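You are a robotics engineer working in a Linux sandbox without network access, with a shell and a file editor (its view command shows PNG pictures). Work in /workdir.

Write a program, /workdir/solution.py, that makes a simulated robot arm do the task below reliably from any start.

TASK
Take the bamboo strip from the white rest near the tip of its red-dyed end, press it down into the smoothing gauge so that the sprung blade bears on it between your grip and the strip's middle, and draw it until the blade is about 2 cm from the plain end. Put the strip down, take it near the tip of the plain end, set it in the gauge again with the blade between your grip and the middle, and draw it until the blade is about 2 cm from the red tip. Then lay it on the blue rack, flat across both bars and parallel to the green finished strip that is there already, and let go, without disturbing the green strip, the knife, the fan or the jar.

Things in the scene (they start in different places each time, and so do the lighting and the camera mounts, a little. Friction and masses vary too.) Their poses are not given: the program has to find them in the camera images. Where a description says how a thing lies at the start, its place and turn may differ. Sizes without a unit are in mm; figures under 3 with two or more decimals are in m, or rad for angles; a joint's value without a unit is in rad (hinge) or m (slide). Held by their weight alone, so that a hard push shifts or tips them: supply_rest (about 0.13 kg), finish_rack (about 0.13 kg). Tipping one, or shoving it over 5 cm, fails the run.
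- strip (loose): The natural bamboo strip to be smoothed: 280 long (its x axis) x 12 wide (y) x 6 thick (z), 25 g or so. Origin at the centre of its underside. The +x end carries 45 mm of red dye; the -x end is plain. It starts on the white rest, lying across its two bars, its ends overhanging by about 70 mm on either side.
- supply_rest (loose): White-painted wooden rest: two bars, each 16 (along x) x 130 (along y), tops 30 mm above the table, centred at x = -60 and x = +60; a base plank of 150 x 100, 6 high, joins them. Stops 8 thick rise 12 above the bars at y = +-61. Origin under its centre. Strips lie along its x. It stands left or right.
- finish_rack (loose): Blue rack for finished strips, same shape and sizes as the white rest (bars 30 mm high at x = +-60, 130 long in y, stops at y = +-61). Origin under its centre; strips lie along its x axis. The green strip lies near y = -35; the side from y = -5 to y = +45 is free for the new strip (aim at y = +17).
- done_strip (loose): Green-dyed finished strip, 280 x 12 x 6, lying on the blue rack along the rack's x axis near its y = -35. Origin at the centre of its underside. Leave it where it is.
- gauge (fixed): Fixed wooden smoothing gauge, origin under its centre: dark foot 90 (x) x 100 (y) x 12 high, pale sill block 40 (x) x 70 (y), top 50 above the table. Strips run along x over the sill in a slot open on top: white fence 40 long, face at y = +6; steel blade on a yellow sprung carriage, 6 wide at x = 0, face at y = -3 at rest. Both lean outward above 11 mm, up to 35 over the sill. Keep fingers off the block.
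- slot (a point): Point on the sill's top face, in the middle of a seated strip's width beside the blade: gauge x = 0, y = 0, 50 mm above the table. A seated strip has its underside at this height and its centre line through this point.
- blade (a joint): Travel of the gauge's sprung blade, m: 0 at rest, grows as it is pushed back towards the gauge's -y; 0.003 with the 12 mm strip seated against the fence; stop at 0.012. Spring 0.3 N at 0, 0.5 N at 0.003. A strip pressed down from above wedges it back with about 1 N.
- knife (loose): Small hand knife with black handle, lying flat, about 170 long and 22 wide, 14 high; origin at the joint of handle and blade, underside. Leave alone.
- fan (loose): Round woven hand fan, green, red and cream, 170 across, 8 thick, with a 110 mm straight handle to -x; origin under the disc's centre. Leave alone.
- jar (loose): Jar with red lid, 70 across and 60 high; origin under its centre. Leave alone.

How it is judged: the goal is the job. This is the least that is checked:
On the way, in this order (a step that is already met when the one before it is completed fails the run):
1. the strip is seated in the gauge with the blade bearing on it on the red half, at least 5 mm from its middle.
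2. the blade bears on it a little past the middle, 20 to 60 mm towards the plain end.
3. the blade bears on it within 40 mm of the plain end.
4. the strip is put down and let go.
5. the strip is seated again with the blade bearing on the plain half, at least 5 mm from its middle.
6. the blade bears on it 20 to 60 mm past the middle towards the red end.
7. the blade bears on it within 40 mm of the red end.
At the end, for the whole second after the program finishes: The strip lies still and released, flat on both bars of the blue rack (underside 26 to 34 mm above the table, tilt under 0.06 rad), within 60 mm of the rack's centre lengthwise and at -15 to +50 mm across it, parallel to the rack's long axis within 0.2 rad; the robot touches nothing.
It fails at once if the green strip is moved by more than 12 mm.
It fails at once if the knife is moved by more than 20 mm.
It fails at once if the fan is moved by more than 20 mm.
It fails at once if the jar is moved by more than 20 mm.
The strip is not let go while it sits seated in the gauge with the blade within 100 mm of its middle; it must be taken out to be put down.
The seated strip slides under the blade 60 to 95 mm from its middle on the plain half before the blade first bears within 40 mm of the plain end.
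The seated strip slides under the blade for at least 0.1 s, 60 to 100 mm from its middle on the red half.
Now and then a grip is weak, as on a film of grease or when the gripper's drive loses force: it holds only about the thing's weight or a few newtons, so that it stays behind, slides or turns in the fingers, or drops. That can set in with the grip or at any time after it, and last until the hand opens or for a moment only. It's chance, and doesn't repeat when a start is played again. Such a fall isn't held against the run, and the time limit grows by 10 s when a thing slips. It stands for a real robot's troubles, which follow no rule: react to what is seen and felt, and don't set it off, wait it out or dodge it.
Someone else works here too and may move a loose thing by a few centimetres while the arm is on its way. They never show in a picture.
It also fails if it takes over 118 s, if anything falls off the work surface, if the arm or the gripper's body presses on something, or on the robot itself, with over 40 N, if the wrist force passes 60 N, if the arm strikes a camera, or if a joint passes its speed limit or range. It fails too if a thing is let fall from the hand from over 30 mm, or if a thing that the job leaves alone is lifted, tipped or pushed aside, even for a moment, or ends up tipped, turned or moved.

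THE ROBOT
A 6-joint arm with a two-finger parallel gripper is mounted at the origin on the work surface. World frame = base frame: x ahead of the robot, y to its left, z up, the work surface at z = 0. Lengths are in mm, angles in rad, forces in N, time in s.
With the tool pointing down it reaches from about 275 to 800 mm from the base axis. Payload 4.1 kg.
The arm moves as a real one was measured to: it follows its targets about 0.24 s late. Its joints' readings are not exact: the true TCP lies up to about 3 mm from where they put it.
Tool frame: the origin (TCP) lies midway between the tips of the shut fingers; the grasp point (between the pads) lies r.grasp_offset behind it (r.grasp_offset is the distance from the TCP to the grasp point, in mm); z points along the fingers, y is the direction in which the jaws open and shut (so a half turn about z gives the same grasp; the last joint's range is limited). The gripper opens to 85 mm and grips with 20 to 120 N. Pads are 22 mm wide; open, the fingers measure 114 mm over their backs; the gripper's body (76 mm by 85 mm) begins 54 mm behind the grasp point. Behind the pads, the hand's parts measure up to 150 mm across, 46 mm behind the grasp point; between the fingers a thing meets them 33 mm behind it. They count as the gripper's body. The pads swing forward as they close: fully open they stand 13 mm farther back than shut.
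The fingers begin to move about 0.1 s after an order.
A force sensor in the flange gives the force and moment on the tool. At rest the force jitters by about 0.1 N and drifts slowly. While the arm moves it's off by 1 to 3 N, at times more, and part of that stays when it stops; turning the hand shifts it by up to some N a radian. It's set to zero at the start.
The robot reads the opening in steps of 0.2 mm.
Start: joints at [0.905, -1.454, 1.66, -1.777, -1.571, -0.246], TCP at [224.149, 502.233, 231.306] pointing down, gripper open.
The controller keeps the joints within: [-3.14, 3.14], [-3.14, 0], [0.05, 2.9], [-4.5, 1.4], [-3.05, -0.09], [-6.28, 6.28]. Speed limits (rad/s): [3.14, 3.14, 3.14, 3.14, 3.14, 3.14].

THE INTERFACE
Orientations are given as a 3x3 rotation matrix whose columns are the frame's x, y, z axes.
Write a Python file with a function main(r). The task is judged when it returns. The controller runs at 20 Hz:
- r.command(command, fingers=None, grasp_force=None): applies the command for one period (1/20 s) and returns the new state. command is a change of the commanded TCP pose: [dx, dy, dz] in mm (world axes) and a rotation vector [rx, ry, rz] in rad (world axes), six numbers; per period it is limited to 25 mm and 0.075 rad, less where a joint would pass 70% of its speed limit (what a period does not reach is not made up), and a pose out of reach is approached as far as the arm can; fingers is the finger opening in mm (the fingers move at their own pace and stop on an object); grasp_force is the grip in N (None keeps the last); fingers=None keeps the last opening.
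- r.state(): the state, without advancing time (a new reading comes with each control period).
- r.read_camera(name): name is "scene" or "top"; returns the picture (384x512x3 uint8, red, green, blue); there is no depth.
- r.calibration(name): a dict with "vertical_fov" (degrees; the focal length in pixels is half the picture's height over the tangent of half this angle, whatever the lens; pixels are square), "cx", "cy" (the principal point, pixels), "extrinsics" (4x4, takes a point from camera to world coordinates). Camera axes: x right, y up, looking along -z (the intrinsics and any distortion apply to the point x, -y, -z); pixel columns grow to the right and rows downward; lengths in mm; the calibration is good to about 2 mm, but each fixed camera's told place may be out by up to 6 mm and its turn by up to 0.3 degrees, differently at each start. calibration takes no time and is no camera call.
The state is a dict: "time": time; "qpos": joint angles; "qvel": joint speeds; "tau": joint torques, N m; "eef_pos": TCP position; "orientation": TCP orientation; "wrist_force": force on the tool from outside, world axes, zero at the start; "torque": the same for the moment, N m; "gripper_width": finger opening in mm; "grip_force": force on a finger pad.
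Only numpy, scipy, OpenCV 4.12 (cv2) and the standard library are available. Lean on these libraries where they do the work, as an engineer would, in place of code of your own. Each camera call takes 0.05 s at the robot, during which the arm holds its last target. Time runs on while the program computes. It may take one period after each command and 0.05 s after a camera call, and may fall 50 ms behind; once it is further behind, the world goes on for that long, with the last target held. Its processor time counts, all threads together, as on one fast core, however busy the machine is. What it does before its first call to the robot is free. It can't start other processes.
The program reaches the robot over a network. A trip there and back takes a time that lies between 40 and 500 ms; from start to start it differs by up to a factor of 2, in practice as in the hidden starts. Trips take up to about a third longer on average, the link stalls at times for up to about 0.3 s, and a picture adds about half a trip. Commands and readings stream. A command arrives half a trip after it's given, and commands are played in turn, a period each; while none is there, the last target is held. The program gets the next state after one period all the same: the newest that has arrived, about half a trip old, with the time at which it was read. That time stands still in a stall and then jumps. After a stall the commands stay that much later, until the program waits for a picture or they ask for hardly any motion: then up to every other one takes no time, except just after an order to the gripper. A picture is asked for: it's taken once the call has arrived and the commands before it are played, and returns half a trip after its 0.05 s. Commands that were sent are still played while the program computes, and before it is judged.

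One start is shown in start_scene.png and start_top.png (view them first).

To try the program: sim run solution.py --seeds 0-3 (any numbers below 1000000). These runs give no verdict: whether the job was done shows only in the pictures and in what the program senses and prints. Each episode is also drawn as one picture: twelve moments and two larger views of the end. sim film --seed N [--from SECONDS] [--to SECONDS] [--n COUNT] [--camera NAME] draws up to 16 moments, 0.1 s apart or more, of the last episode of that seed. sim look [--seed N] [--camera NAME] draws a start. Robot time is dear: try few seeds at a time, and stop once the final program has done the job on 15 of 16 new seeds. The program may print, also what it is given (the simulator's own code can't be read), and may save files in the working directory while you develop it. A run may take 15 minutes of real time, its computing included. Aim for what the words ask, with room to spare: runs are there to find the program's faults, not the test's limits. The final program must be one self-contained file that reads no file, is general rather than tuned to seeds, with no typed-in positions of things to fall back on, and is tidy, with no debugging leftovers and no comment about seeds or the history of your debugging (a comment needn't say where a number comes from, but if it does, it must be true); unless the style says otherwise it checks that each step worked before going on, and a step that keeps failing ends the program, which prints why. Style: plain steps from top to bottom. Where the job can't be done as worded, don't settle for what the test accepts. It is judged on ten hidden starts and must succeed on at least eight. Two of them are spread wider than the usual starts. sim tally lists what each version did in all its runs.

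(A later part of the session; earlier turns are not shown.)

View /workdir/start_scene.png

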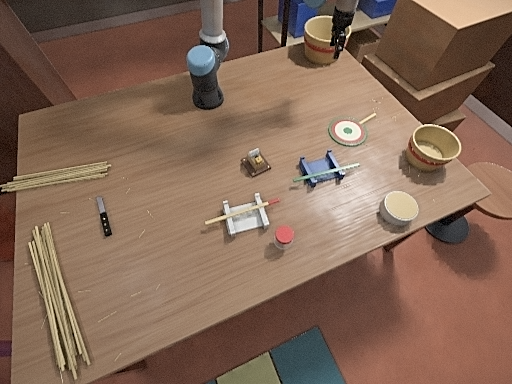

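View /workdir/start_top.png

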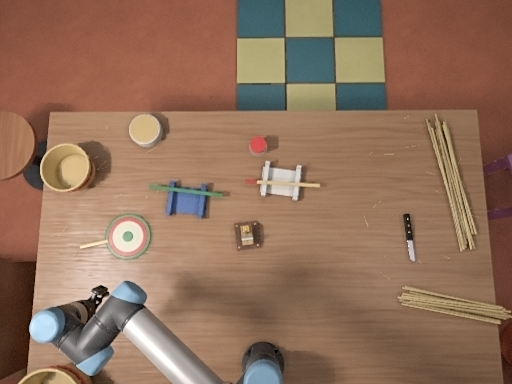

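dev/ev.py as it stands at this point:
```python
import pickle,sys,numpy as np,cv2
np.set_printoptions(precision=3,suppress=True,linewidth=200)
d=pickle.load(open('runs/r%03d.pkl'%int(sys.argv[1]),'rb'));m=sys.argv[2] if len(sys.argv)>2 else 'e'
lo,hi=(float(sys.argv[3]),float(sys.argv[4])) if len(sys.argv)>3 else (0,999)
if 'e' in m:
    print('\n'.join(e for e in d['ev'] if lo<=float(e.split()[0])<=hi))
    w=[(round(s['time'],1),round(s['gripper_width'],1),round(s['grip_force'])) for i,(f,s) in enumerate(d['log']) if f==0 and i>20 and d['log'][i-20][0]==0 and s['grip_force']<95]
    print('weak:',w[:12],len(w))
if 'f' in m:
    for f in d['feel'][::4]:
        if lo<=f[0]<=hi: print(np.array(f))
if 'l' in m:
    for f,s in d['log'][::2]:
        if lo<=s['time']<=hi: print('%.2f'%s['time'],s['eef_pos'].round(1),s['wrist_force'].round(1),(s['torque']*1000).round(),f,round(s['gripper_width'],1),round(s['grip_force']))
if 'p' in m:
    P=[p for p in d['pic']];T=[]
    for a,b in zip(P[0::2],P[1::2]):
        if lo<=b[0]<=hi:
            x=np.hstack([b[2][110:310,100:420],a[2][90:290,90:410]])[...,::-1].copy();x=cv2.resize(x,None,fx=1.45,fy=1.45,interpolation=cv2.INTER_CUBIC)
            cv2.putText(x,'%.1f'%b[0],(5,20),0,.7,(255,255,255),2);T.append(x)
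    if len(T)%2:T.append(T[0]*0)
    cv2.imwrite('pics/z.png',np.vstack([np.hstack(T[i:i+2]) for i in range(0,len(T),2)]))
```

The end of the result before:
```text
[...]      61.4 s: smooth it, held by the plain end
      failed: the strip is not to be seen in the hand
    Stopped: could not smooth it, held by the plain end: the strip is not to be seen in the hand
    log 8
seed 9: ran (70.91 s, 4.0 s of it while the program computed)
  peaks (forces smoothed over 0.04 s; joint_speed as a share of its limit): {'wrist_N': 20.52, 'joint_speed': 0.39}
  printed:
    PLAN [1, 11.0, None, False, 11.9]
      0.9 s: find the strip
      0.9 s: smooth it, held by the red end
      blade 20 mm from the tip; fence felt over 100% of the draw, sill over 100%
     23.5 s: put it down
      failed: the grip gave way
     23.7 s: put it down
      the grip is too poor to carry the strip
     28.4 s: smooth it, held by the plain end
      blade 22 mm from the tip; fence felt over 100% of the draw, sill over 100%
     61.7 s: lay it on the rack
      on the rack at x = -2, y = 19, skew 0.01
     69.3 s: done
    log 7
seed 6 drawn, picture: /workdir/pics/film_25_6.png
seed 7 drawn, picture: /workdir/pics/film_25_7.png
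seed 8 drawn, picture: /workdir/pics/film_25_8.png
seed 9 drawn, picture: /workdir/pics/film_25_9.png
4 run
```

```bash
cd /workdir; python3 dev/ev.py 5 ep 8 55; cp pics/z.png pics/z1.png; python3 dev/ev.py 8 ep 28 80;cp pics/z.png pics/z2.png; python3 dev/ev.py 7 ep 16 46; python3 dev/ev.py 7 f 16 23
```

View /workdir/pics/z1.png

View /workdir/pics/z2.png

View /workdir/pics/z.png

```text
  8.9 locate_strip r36 d=[-3.   0.8  0.6] dax=[-0.01 -0.47  1.03] -> [546.47 243.06  51.6 ] [0.02 1.   0.01] seen 0.84 0.00
  8.9 measure_held True grip 121.2 held [-121.21    0.56    5.7 ] [100.    -0.47   0.  ] shift [2.49 1.47 0.  ]
  9.5 pick_up done [549.17 366.03 102.     1.55   0.  ]
 10.8 INJECT
 11.3 seat RAISED the grip gave way
 11.3 >>   failed: the grip gave way
 11.3 >>  11.3 s: smooth it, held by the red end
 12.7 locate_strip r36 d=[  2.89  -0.35 -33.4 ] dax=[-3.91  0.09 27.7 ] -> [ 580.76 -135.1    69.5 ] [0.05 0.96 0.28] seen 0.98 0.16
 12.7 measure_held False grip 121.4 held [-118.32    0.44  -27.7 ] [96.09 -0.36 27.7 ] shift [2.26 1.48 0.  ]
 12.7 >>   the grip is too poor to carry the strip
 16.6 let_go done [536.38 -16.91 112.     1.53   0.  ]
 16.6 set_down_nearby done [536.38 -16.91 112.     1.53   0.  ]
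 17.9 locate_strip r60 d=[-1.    6.26 -3.64] dax=[-0.    0.5   0.82] -> [ 524.46 -135.8    11.36] [0.04 1.   0.01] seen 0.98 0.89
 17.9 recover done [536.38 -16.91 112.     1.53   0.  ]
 17.9 refind rest [564.15 237.62   1.62]
 17.9 plan_grasp (array([ 519.35, -255.69,    1.  ,    1.53,   -0.  ]), 44) room 15.0
 20.7 locate_strip r60 d=[ 3.   -0.06  8.31] dax=[-0.01 -0.34  1.09] -> [ 524.65 -132.8    11.31] [0.05 1.   0.01] seen 0.98 0.91
 20.7 plan_grasp (array([ 519.14, -252.68,    1.  ,    1.52,   -0.  ]), 44) room 15.0
 20.7 plan_grasp (array([ 519.14, -252.68,    1.  ,    1.52,   -0.  ]), 44) room 15.0
 25.9 locate_strip r36 d=[ 1.   -1.81  5.44] dax=[-0.08 -0.86 -3.78] -> [ 526.5  -131.89   26.44] [ 0.05  1.   -0.04] seen 0.89 0.89
 25.9 measure_held False grip -120.6 held [121.    -1.04   7.44] [99.92 -0.86 -3.78] shift [1.48 1.51 0.  ]
 28.4 let_go done [ 519.91 -252.71  112.      1.52    0.  ]
 28.4 pick_up RAISED the strip has slipped in the fingers
 28.4 >>   failed: the strip has slipped in the fingers
 28.4 >>  28.4 s: smooth it, held by the red end
 29.5 locate_strip r60 d=[-1.   -1.78  8.73] dax=[-0.   -0.36  0.85] -> [ 526.38 -133.89   11.73] [0.05 1.   0.01] seen 0.98 0.90
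 29.5 recover done [ 519.91 -252.71  112.      1.52    0.  ]
 29.5 refind rest [564.12 237.68   1.62]
 29.5 plan_grasp (array([ 520.45, -253.74,    1.  ,    1.52,   -0.  ]), 44) room 15.0
 31.5 locate_strip r60 d=[ 1.   -0.02  8.73] dax=[-0.    0.06  0.71] -> [ 526.45 -132.89   11.73] [0.05 1.   0.01] seen 0.98 0.90
 31.5 plan_grasp (array([ 520.59, -252.74,    1.  ,    1.52,   -0.  ]), 44) room 15.0
 31.5 plan_grasp (array([ 520.59, -252.74,    1.  ,    1.52,   -0.  ]), 44) room 15.0
 36.9 locate_strip r36 d=[ 1.   -0.78  5.63] dax=[-0.05 -0.25 -3.14] -> [ 527.28 -131.93   26.63] [ 0.05  1.   -0.03] seen 0.89 0.91
 36.9 measure_held False grip -120.7 held [121.    -0.31   7.63] [99.95 -0.25 -3.14] shift [1.01 1.53 0.  ]
 39.4 let_go done [ 521.06 -252.77  112.      1.52    0.  ]
 39.4 pick_up RAISED the strip has slipped in the fingers
 39.4 >>   failed: the strip has slipped in the fingers
 39.4 >>  39.4 s: smooth it, held by the red end
 40.6 locate_strip r60 d=[-1.   -1.04  8.54] dax=[-0.    0.44  0.09] -> [ 527.43 -133.94   11.54] [0.04 1.   0.  ] seen 0.98 0.87
 40.6 recover done [ 521.06 -252.77  112.      1.52    0.  ]
 40.6 refind rest [564.14 237.63   1.62]
 40.6 plan_grasp (array([ 522.1 , -253.82,    1.  ,    1.53,   -0.  ]), 44) room 15.0
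 42.5 locate_strip r60 d=[-1.   -0.07  7.98] dax=[-0.   -0.3  -0.07] -> [ 527.46 -134.94   10.98] [ 0.05  1.   -0.  ] seen 0.98 0.87
 42.5 plan_grasp (array([ 521.76, -254.8 ,    1.  ,    1.52,    0.  ]), 44) room 15.0
 42.5 plan_grasp (array([ 521.76, -254.8 ,    1.  ,    1.52,    0.  ]), 44) room 15.0
 47.8 locate_strip r36 d=[ 1.   -0.05  5.46] dax=[-0.04 -0.24 -2.9 ] -> [ 527.55 -133.94   26.46] [ 0.05  1.   -0.03] seen 0.92 0.91
 47.8 measure_held True grip -120.5 held [120.53  -0.28   2.  ] [100.    -0.24   0.  ] shift [1.25 1.52 0.  ]
 48.5 pick_up done [ 521.53 -254.79  102.      1.52    0.  ]
 48.5 plan_laying rest [ 0.  0. 34.] hand [569.9  117.24  32.     1.62   0.  ]
 51.7 locate_strip r36 d=[4.99 0.35 2.88] dax=[-0.12  0.12 -4.92] -> [563.56 242.6  110.58] [-0.05  1.   -0.05] seen 0.64 0.83
 51.7 measure_held False grip -125.1 held [125.52  -0.14   4.88] [99.88 -0.11 -4.92] shift [1.44 1.53 0.  ]
 51.7 >>   failed: the strip has slipped in the fingers
 51.7 >> Stopped: could not smooth it, held by the red end: the strip has slipped in the fingers
weak: [] 0
 30.0 locate_strip r60 d=[3.   1.56 4.31] dax=[-0.06 -2.16  2.84] -> [531.26 135.89  37.31] [0.06 1.   0.03] seen 0.56 0.98
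 30.0 plan_grasp (array([523.57,  16.13,  27.3 ,   1.51,  -0.  ]), 44) room 15.0
 30.0 plan_grasp (array([523.57,  16.13,  27.3 ,   1.51,  -0.  ]), 44) room 15.0
 34.1 locate_strip r36 d=[-1.   -0.47  3.19] dax=[-0.03 -1.08  2.01] -> [531.67 134.86  54.19] [0.07 1.   0.02] seen 0.46 0.98
 34.1 locate_strip r36 d=[ 3.43 -0.45 33.  ] dax=[ 3.09 -1.06 26.64] -> [531.69 135.56  54.31] [0.07 1.   0.02] seen 0.46 0.98
 34.1 locate_strip r36 d=[27.21 -3.78 23.55] dax=[ 9.64 -2.99 25.49] -> [535.83 148.14  17.01] [ 0.09  0.97 -0.22] seen 0.38 1.00
 34.1 locate_strip r36 d=[  3.74  -0.53 -26.43] dax=[  3.09  -0.81 -23.09] -> [531.79 135.86  54.26] [0.07 1.   0.02] seen 0.46 0.98
 34.1 locate_strip r36 d=[49.62 -5.4  26.6 ] dax=[21.93 -3.79 31.8 ] -> [537.49 148.74  -8.48] [ 0.1   0.91 -0.4 ] seen 0.35 0.75
 34.1 measure_held RAISED the strip is not to be seen in the hand
 37.0 let_go done [523.57  16.13 112.     1.51   0.  ]
 37.0 pick_up RAISED the strip is not to be seen in the hand
 37.0 >>   failed: the strip is not to be seen in the hand
 37.0 >>  37.0 s: smooth it, held by the plain end
 38.2 locate_strip r60 d=[-1.    0.88  4.77] dax=[-0.04  0.53  2.68] -> [530.31 134.94  37.77] [0.06 1.   0.03] seen 0.52 0.98
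 41.4 locate_strip r60 d=[-9.    0.63 13.16] dax=[-0.04  1.35  2.56] -> [530.46 134.36  38.16] [0.06 1.   0.03] seen 0.68 0.97
 41.4 recover done [224.15 502.24 231.31   1.51   0.  ]
 41.4 plan_grasp (array([523.59,  14.56,  27.3 ,   1.51,  -0.  ]), 44) room 15.0
 44.6 locate_strip r60 d=[1.   0.39 4.67] dax=[-0.04 -0.31  2.88] -> [530.13 135.38  37.67] [0.06 1.   0.03] seen 0.57 0.98
 44.6 plan_grasp (array([522.89,  15.6 ,  27.3 ,   1.51,  -0.  ]), 44) room 15.0
 44.6 plan_grasp (array([522.89,  15.6 ,  27.3 ,   1.51,  -0.  ]), 44) room 15.0
 48.7 locate_strip r36 d=[ 0.   -0.37  4.27] dax=[-0.01 -1.15  1.13] -> [530.5  135.36  55.27] [0.07 1.   0.01] seen 0.45 0.98
 48.7 locate_strip r36 d=[ 3.7  -0.32 34.04] dax=[ 3.1  -1.02 25.54] -> [530.44 135.33  55.35] [0.07 1.   0.01] seen 0.45 0.98
 48.7 locate_strip r36 d=[29.26 -3.64 20.97] dax=[ 9.61 -3.08 25.38] -> [534.64 149.71  14.44] [ 0.09  0.97 -0.23] seen 0.38 1.00
 48.7 locate_strip r36 d=[  3.56  -0.17 -25.73] dax=[  3.09  -1.21 -23.23] -> [530.28 135.21  54.96] [0.07 1.   0.02] seen 0.45 0.98
 48.7 locate_strip r36 d=[65.87 -6.18 19.63] dax=[22.9  -4.18 34.15] -> [538.07 164.43 -15.46] [ 0.1   0.92 -0.38] seen 0.37 1.00
 48.7 measure_held RAISED the strip is not to be seen in the hand
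 51.4 let_go done [522.89  15.6  112.     1.51   0.  ]
 51.4 pick_up RAISED the strip is not to be seen in the hand
 51.4 >>   failed: the strip is not to be seen in the hand
 51.4 >>  51.4 s: smooth it, held by the plain end
 52.6 locate_strip r60 d=[-1.    1.59  4.21] dax=[-0.05  0.3   3.25] -> [528.48 134.48  37.21] [0.06 1.   0.03] seen 0.56 0.97
 52.6 recover done [522.89  15.6  112.     1.51   0.  ]
 52.6 plan_grasp (array([521.6 ,  14.68,  27.3 ,   1.51,  -0.  ]), 44) room 15.0
 54.4 locate_strip r60 d=[ 1.   -0.17  4.18] dax=[-0.04  0.26  2.82] -> [528.7  135.47  37.18] [0.05 1.   0.03] seen 0.56 0.99
 54.4 plan_grasp (array([522.14,  15.65,  27.3 ,   1.52,  -0.  ]), 44) room 15.0
 54.4 plan_grasp (array([522.14,  15.65,  27.3 ,   1.52,  -0.  ]), 44) room 15.0
 58.7 locate_strip r36 d=[ 1.   -0.15  4.12] dax=[-0.03 -1.66  1.61] -> [528.91 136.46  55.12] [0.07 1.   0.02] seen 0.44 0.99
 58.7 locate_strip r36 d=[ 3.46 -0.1  33.08] dax=[ 3.07 -1.45 27.11] -> [528.78 135.19  54.39] [0.07 1.   0.02] seen 0.45 0.98
 58.7 locate_strip r36 d=[29.29 -3.8  21.39] dax=[10.15 -3.35 27.87] -> [533.3  149.84  14.86] [ 0.09  0.98 -0.2 ] seen 0.40 1.00
 58.7 locate_strip r36 d=[  3.72  -0.21 -26.42] dax=[  3.06  -1.51 -22.15] -> [528.91 135.45  54.27] [0.07 1.   0.03] seen 0.45 0.98
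 58.7 locate_strip r36 d=[64.78 -6.24 17.99] dax=[23.54 -4.3  35.77] -> [536.48 163.47 -17.09] [ 0.09  0.93 -0.36] seen 0.39 1.00
 58.7 measure_held RAISED the strip is not to be seen in the hand
 61.4 let_go done [522.14  15.65 112.     1.52   0.  ]
 61.4 pick_up RAISED the strip is not to be seen in the hand
 61.4 >>   failed: the strip is not to be seen in the hand
 61.4 >>  61.4 s: smooth it, held by the plain end
 62.5 locate_strip r60 d=[-1.    1.34  3.71] dax=[-0.08 -0.64  3.84] -> [527.31 134.55  36.71] [0.06 1.   0.04] seen 0.55 0.97
 65.8 locate_strip r60 d=[-1.    3.06 12.73] dax=[-0.04 -0.93  2.62] -> [528.13 134.22  37.73] [0.05 1.   0.03] seen 0.67 0.97
 65.8 recover done [224.15 502.24 231.31   1.52   0.  ]
 65.8 plan_grasp (array([522.12,  14.37,  27.3 ,   1.52,  -0.  ]), 44) room 15.0
 68.9 locate_strip r60 d=[1.   0.82 3.59] dax=[-0.08 -1.08  3.74] -> [527.36 135.26  36.59] [0.06 1.   0.04] seen 0.58 0.98
 68.9 plan_grasp (array([520.06,  15.48,  27.3 ,   1.51,  -0.  ]), 44) room 15.0
 68.9 plan_grasp (array([520.06,  15.48,  27.3 ,   1.51,  -0.  ]), 44) room 15.0
 72.9 locate_strip r36 d=[ 1.   -0.19  3.71] dax=[-0.03 -1.63  2.04] -> [527.61 136.25  54.71] [0.08 1.   0.02] seen 0.43 0.99
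 72.9 locate_strip r36 d=[ 4.42 -0.14 32.9 ] dax=[ 3.05 -1.72 27.62] -> [527.54 135.94  54.21] [0.08 1.   0.03] seen 0.43 0.98
 72.9 locate_strip r36 d=[28.49 -3.63 19.98] dax=[10.14 -3.38 27.82] -> [531.83 148.81  13.45] [ 0.09  0.98 -0.2 ] seen 0.41 1.00
 72.9 locate_strip r36 d=[  3.8   -0.19 -26.75] dax=[  3.05  -1.72 -21.76] -> [527.55 135.32  53.94] [0.08 1.   0.03] seen 0.44 0.98
 72.9 locate_strip r36 d=[-21.67  -2.14  51.82] dax=[22.41 -4.13 32.96] -> [525.96  77.18  16.74] [ 0.1   0.92 -0.39] seen 0.33 0.00
 72.9 measure_held RAISED the strip is not to be seen in the hand
 75.5 let_go done [520.06  15.48 112.     1.51   0.  ]
 75.5 pick_up RAISED the strip is not to be seen in the hand
 75.5 >>   failed: the strip is not to be seen in the hand
 75.5 >> Stopped: could not smooth it, held by the plain end: the strip is not to be seen in the hand
weak: [] 0
 18.4 seat [541.59  17.17  46.47   1.72   0.  ] lever 84.8 off [-37.21   1.88  -0.83]
 19.5 INJECT
 23.5 locate_strip r36 d=[ 0.9  -2.26  4.33] dax=[ 0.02  1.14 -2.24] -> [537.48  52.93  53.77] [-0.14  0.99 -0.  ] seen 0.82 0.00
 23.5 measure_held True grip 121.6 held [-121.58   -0.17    5.7 ] [100.     0.14   0.  ] shift [-7.16  0.16  0.  ]
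 23.5 >>   blade 20 mm from the tip; fence felt over 100% of the draw, sill over 100%
 23.5 draw [520.39 172.94  46.47   1.71  -0.02]
 23.5 >>  23.5 s: put it down
 23.7 >>   failed: the grip gave way
 23.7 >>  23.7 s: put it down
 24.8 locate_strip r36 d=[17.93  0.07  3.15] dax=[ 0.02  0.01 -2.56] -> [534.94  70.22  53.42] [-0.14  0.99 -0.  ] seen 0.83 0.00
 24.8 measure_held False grip 103.8 held [-103.58   -0.15    8.45] [99.97  0.15 -2.56] shift [-7.08  0.17  0.  ]
 24.8 >>   the grip is too poor to carry the strip
 26.8 let_go done [520.31 172.93 112.     1.71   0.  ]
 26.8 set_down_nearby done [520.31 172.93 112.     1.71   0.  ]
 28.4 locate_strip r60 d=[-12.3   -0.51  -3.6 ] dax=[-0.55 -0.68 -5.32] -> [537.18  58.12  40.16] [-0.13  0.98 -0.13] seen 0.83 0.92
 28.4 recover done [520.31 172.93 112.     1.71   0.  ]
 28.4 >>  28.4 s: smooth it, held by the plain end
 28.4 refind rest [561.58 157.53   1.74]
 28.4 plan_grasp (array([537.28,  57.39,  34.51,   1.71,   0.13]), 44) room 15.0
 30.9 locate_strip r60 d=[ 2.88  0.18 -1.14] dax=[-0.05  0.24 -0.37] -> [536.62  60.95  39.03] [-0.14  0.98 -0.13] seen 0.81 0.95
 30.9 plan_grasp (array([539.44,  40.56,  36.05,   1.71,   0.13]), 44) room 15.0
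 30.9 plan_grasp (array([539.44,  40.56,  36.05,   1.71,   0.13]), 44) room 15.0
 35.2 locate_strip r36 d=[ 0.86 -0.11 -1.09] dax=[-0.25 -0.75 -1.73] -> [536.61  61.82  55.94] [-0.13  0.98 -0.15] seen 0.56 0.97
 35.2 measure_held True grip -20.4 held [20.39 -0.15  5.7 ] [100.    -0.75  -0.  ] shift [-7.04  0.18  0.  ]
 35.7 pick_up done [539.39  40.55 102.     1.71   0.13]
 35.7 plan_laying rest [ 0.  0. 34.] hand [564.95 137.42  28.3    1.74  -0.  ]
 38.0 locate_strip r36 d=[-5.   -0.46  0.3 ] dax=[-0.01  0.28 -1.07] -> [562.86 152.68 108.  ] [-0.17  0.99 -0.01] seen 0.69 0.95
 38.0 measure_held True grip -18.4 held [18.39 -0.09  5.7 ] [100.    -0.47  -0.  ] shift [-7.53  0.09  0.  ]
 38.0 refind rest [634.2  186.44   1.97]
 38.0 plan_laying rest [ 0.  0. 34.] hand [641.32 169.48  28.3    1.97  -0.  ]
 41.5 let_go done [641.32 169.48 112.     1.97  -0.  ]
 41.5 plan_grasp (array([680.61,  75.78,  27.3 ,   1.97,   0.  ]), 44) room 15.0
 43.7 locate_strip r60 d=[  3.    -3.29 -28.24] dax=[-0.14 -4.79  2.02] -> [636.07 190.48   4.76] [-0.34  0.94  0.02] seen 0.97 0.96
 43.7 refind rest [560.73 159.04   1.74]
 43.7 refind rack [ 665.46 -269.      1.4 ]
 43.7 plan_grasp (array([677.12,  77.72,   1.  ,   1.92,  -0.  ]), 44) room 15.0
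 43.7 plan_grasp (array([677.12,  77.72,   1.  ,   1.92,  -0.  ]), 44) room 15.0
weak: [] 0
[16.083 75.2    0.646 81.333 47.58   1.722  0.    -0.574]
[ 16.275  76.      0.627 102.242  47.4     1.722   0.      0.152]
[ 16.433  76.8     0.604 139.852  47.22    1.722   0.      0.055]
[ 16.633  77.6     0.547 162.3    47.04    1.722   0.      0.079]
[ 16.875  78.4     0.521 215.623  46.86    1.722   0.      0.522]
[ 17.075  79.2     0.53  247.666  46.68    1.722   0.      0.766]
[ 17.242  80.      0.489 278.846  46.535   1.722   0.      0.868]
[ 17.442  80.8     0.442 316.655  46.501   1.722   0.      1.815]
[ 17.667  81.6     0.495 358.948  46.485   1.722   0.      2.676]
[ 17.883  82.4     0.465 369.453  46.478   1.722   0.      2.848]
[ 18.083  83.2     0.472 373.676  46.476   1.722   0.      2.869]
[ 18.233  84.      0.453 369.091  46.473   1.722   0.      2.568]
[ 18.425  84.8    -0.058 386.066  46.471   1.722   0.      2.083]
[ 18.633  85.008  -0.671 410.97   46.471   1.721   0.      1.399]
[ 18.817  86.856  -1.142 441.294  46.471   1.721   0.      1.778]
[ 19.008  92.064  -1.412 451.251  46.471   1.721  -0.      1.808]
[ 19.225 101.347  -1.5   449.83   46.471   1.721  -0.001   1.453]
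[ 19.425 111.276  -1.492 438.783  46.471   1.721  -0.001   1.006]
[ 19.625 121.206  -1.287 425.126  46.471   1.72   -0.002   1.589]
[ 19.825 131.135  -1.237 372.682  46.471   1.72   -0.002   1.026]
[ 20.017 141.065  -0.314 177.5    46.471   1.72   -0.003  -0.759]
[ 20.225 150.994  -0.232 158.034  46.471   1.719  -0.005  -0.581]
[ 20.433 160.924  -0.206 169.617  46.471   1.718  -0.007  -0.261]
[ 20.608 170.853  -0.228 158.318  46.471   1.717  -0.008  -0.544]
[ 20.825 180.783  -0.233 160.053  46.471   1.716  -0.01   -0.258]
[ 20.992 190.713  -0.291 157.042  46.471   1.715  -0.012  -0.885]
[ 21.208 200.642  -0.294 149.188  46.471   1.715  -0.014  -2.11 ]
[ 21.408 210.572  -0.266 172.393  46.471   1.714  -0.015  -0.565]
[ 21.625 220.501  -0.299 165.606  46.471   1.713  -0.017  -1.074]
[ 21.808 230.431  -0.277 176.484  46.471   1.712  -0.018  -0.122]
[ 22.025 237.869  -0.311 175.413  46.471   1.712  -0.02   -0.221]
[ 22.233 241.198  -0.279 187.038  46.471   1.711  -0.021  -0.985]
[ 22.375 241.998  -0.308 180.078  46.471   1.711  -0.022  -0.278]
```

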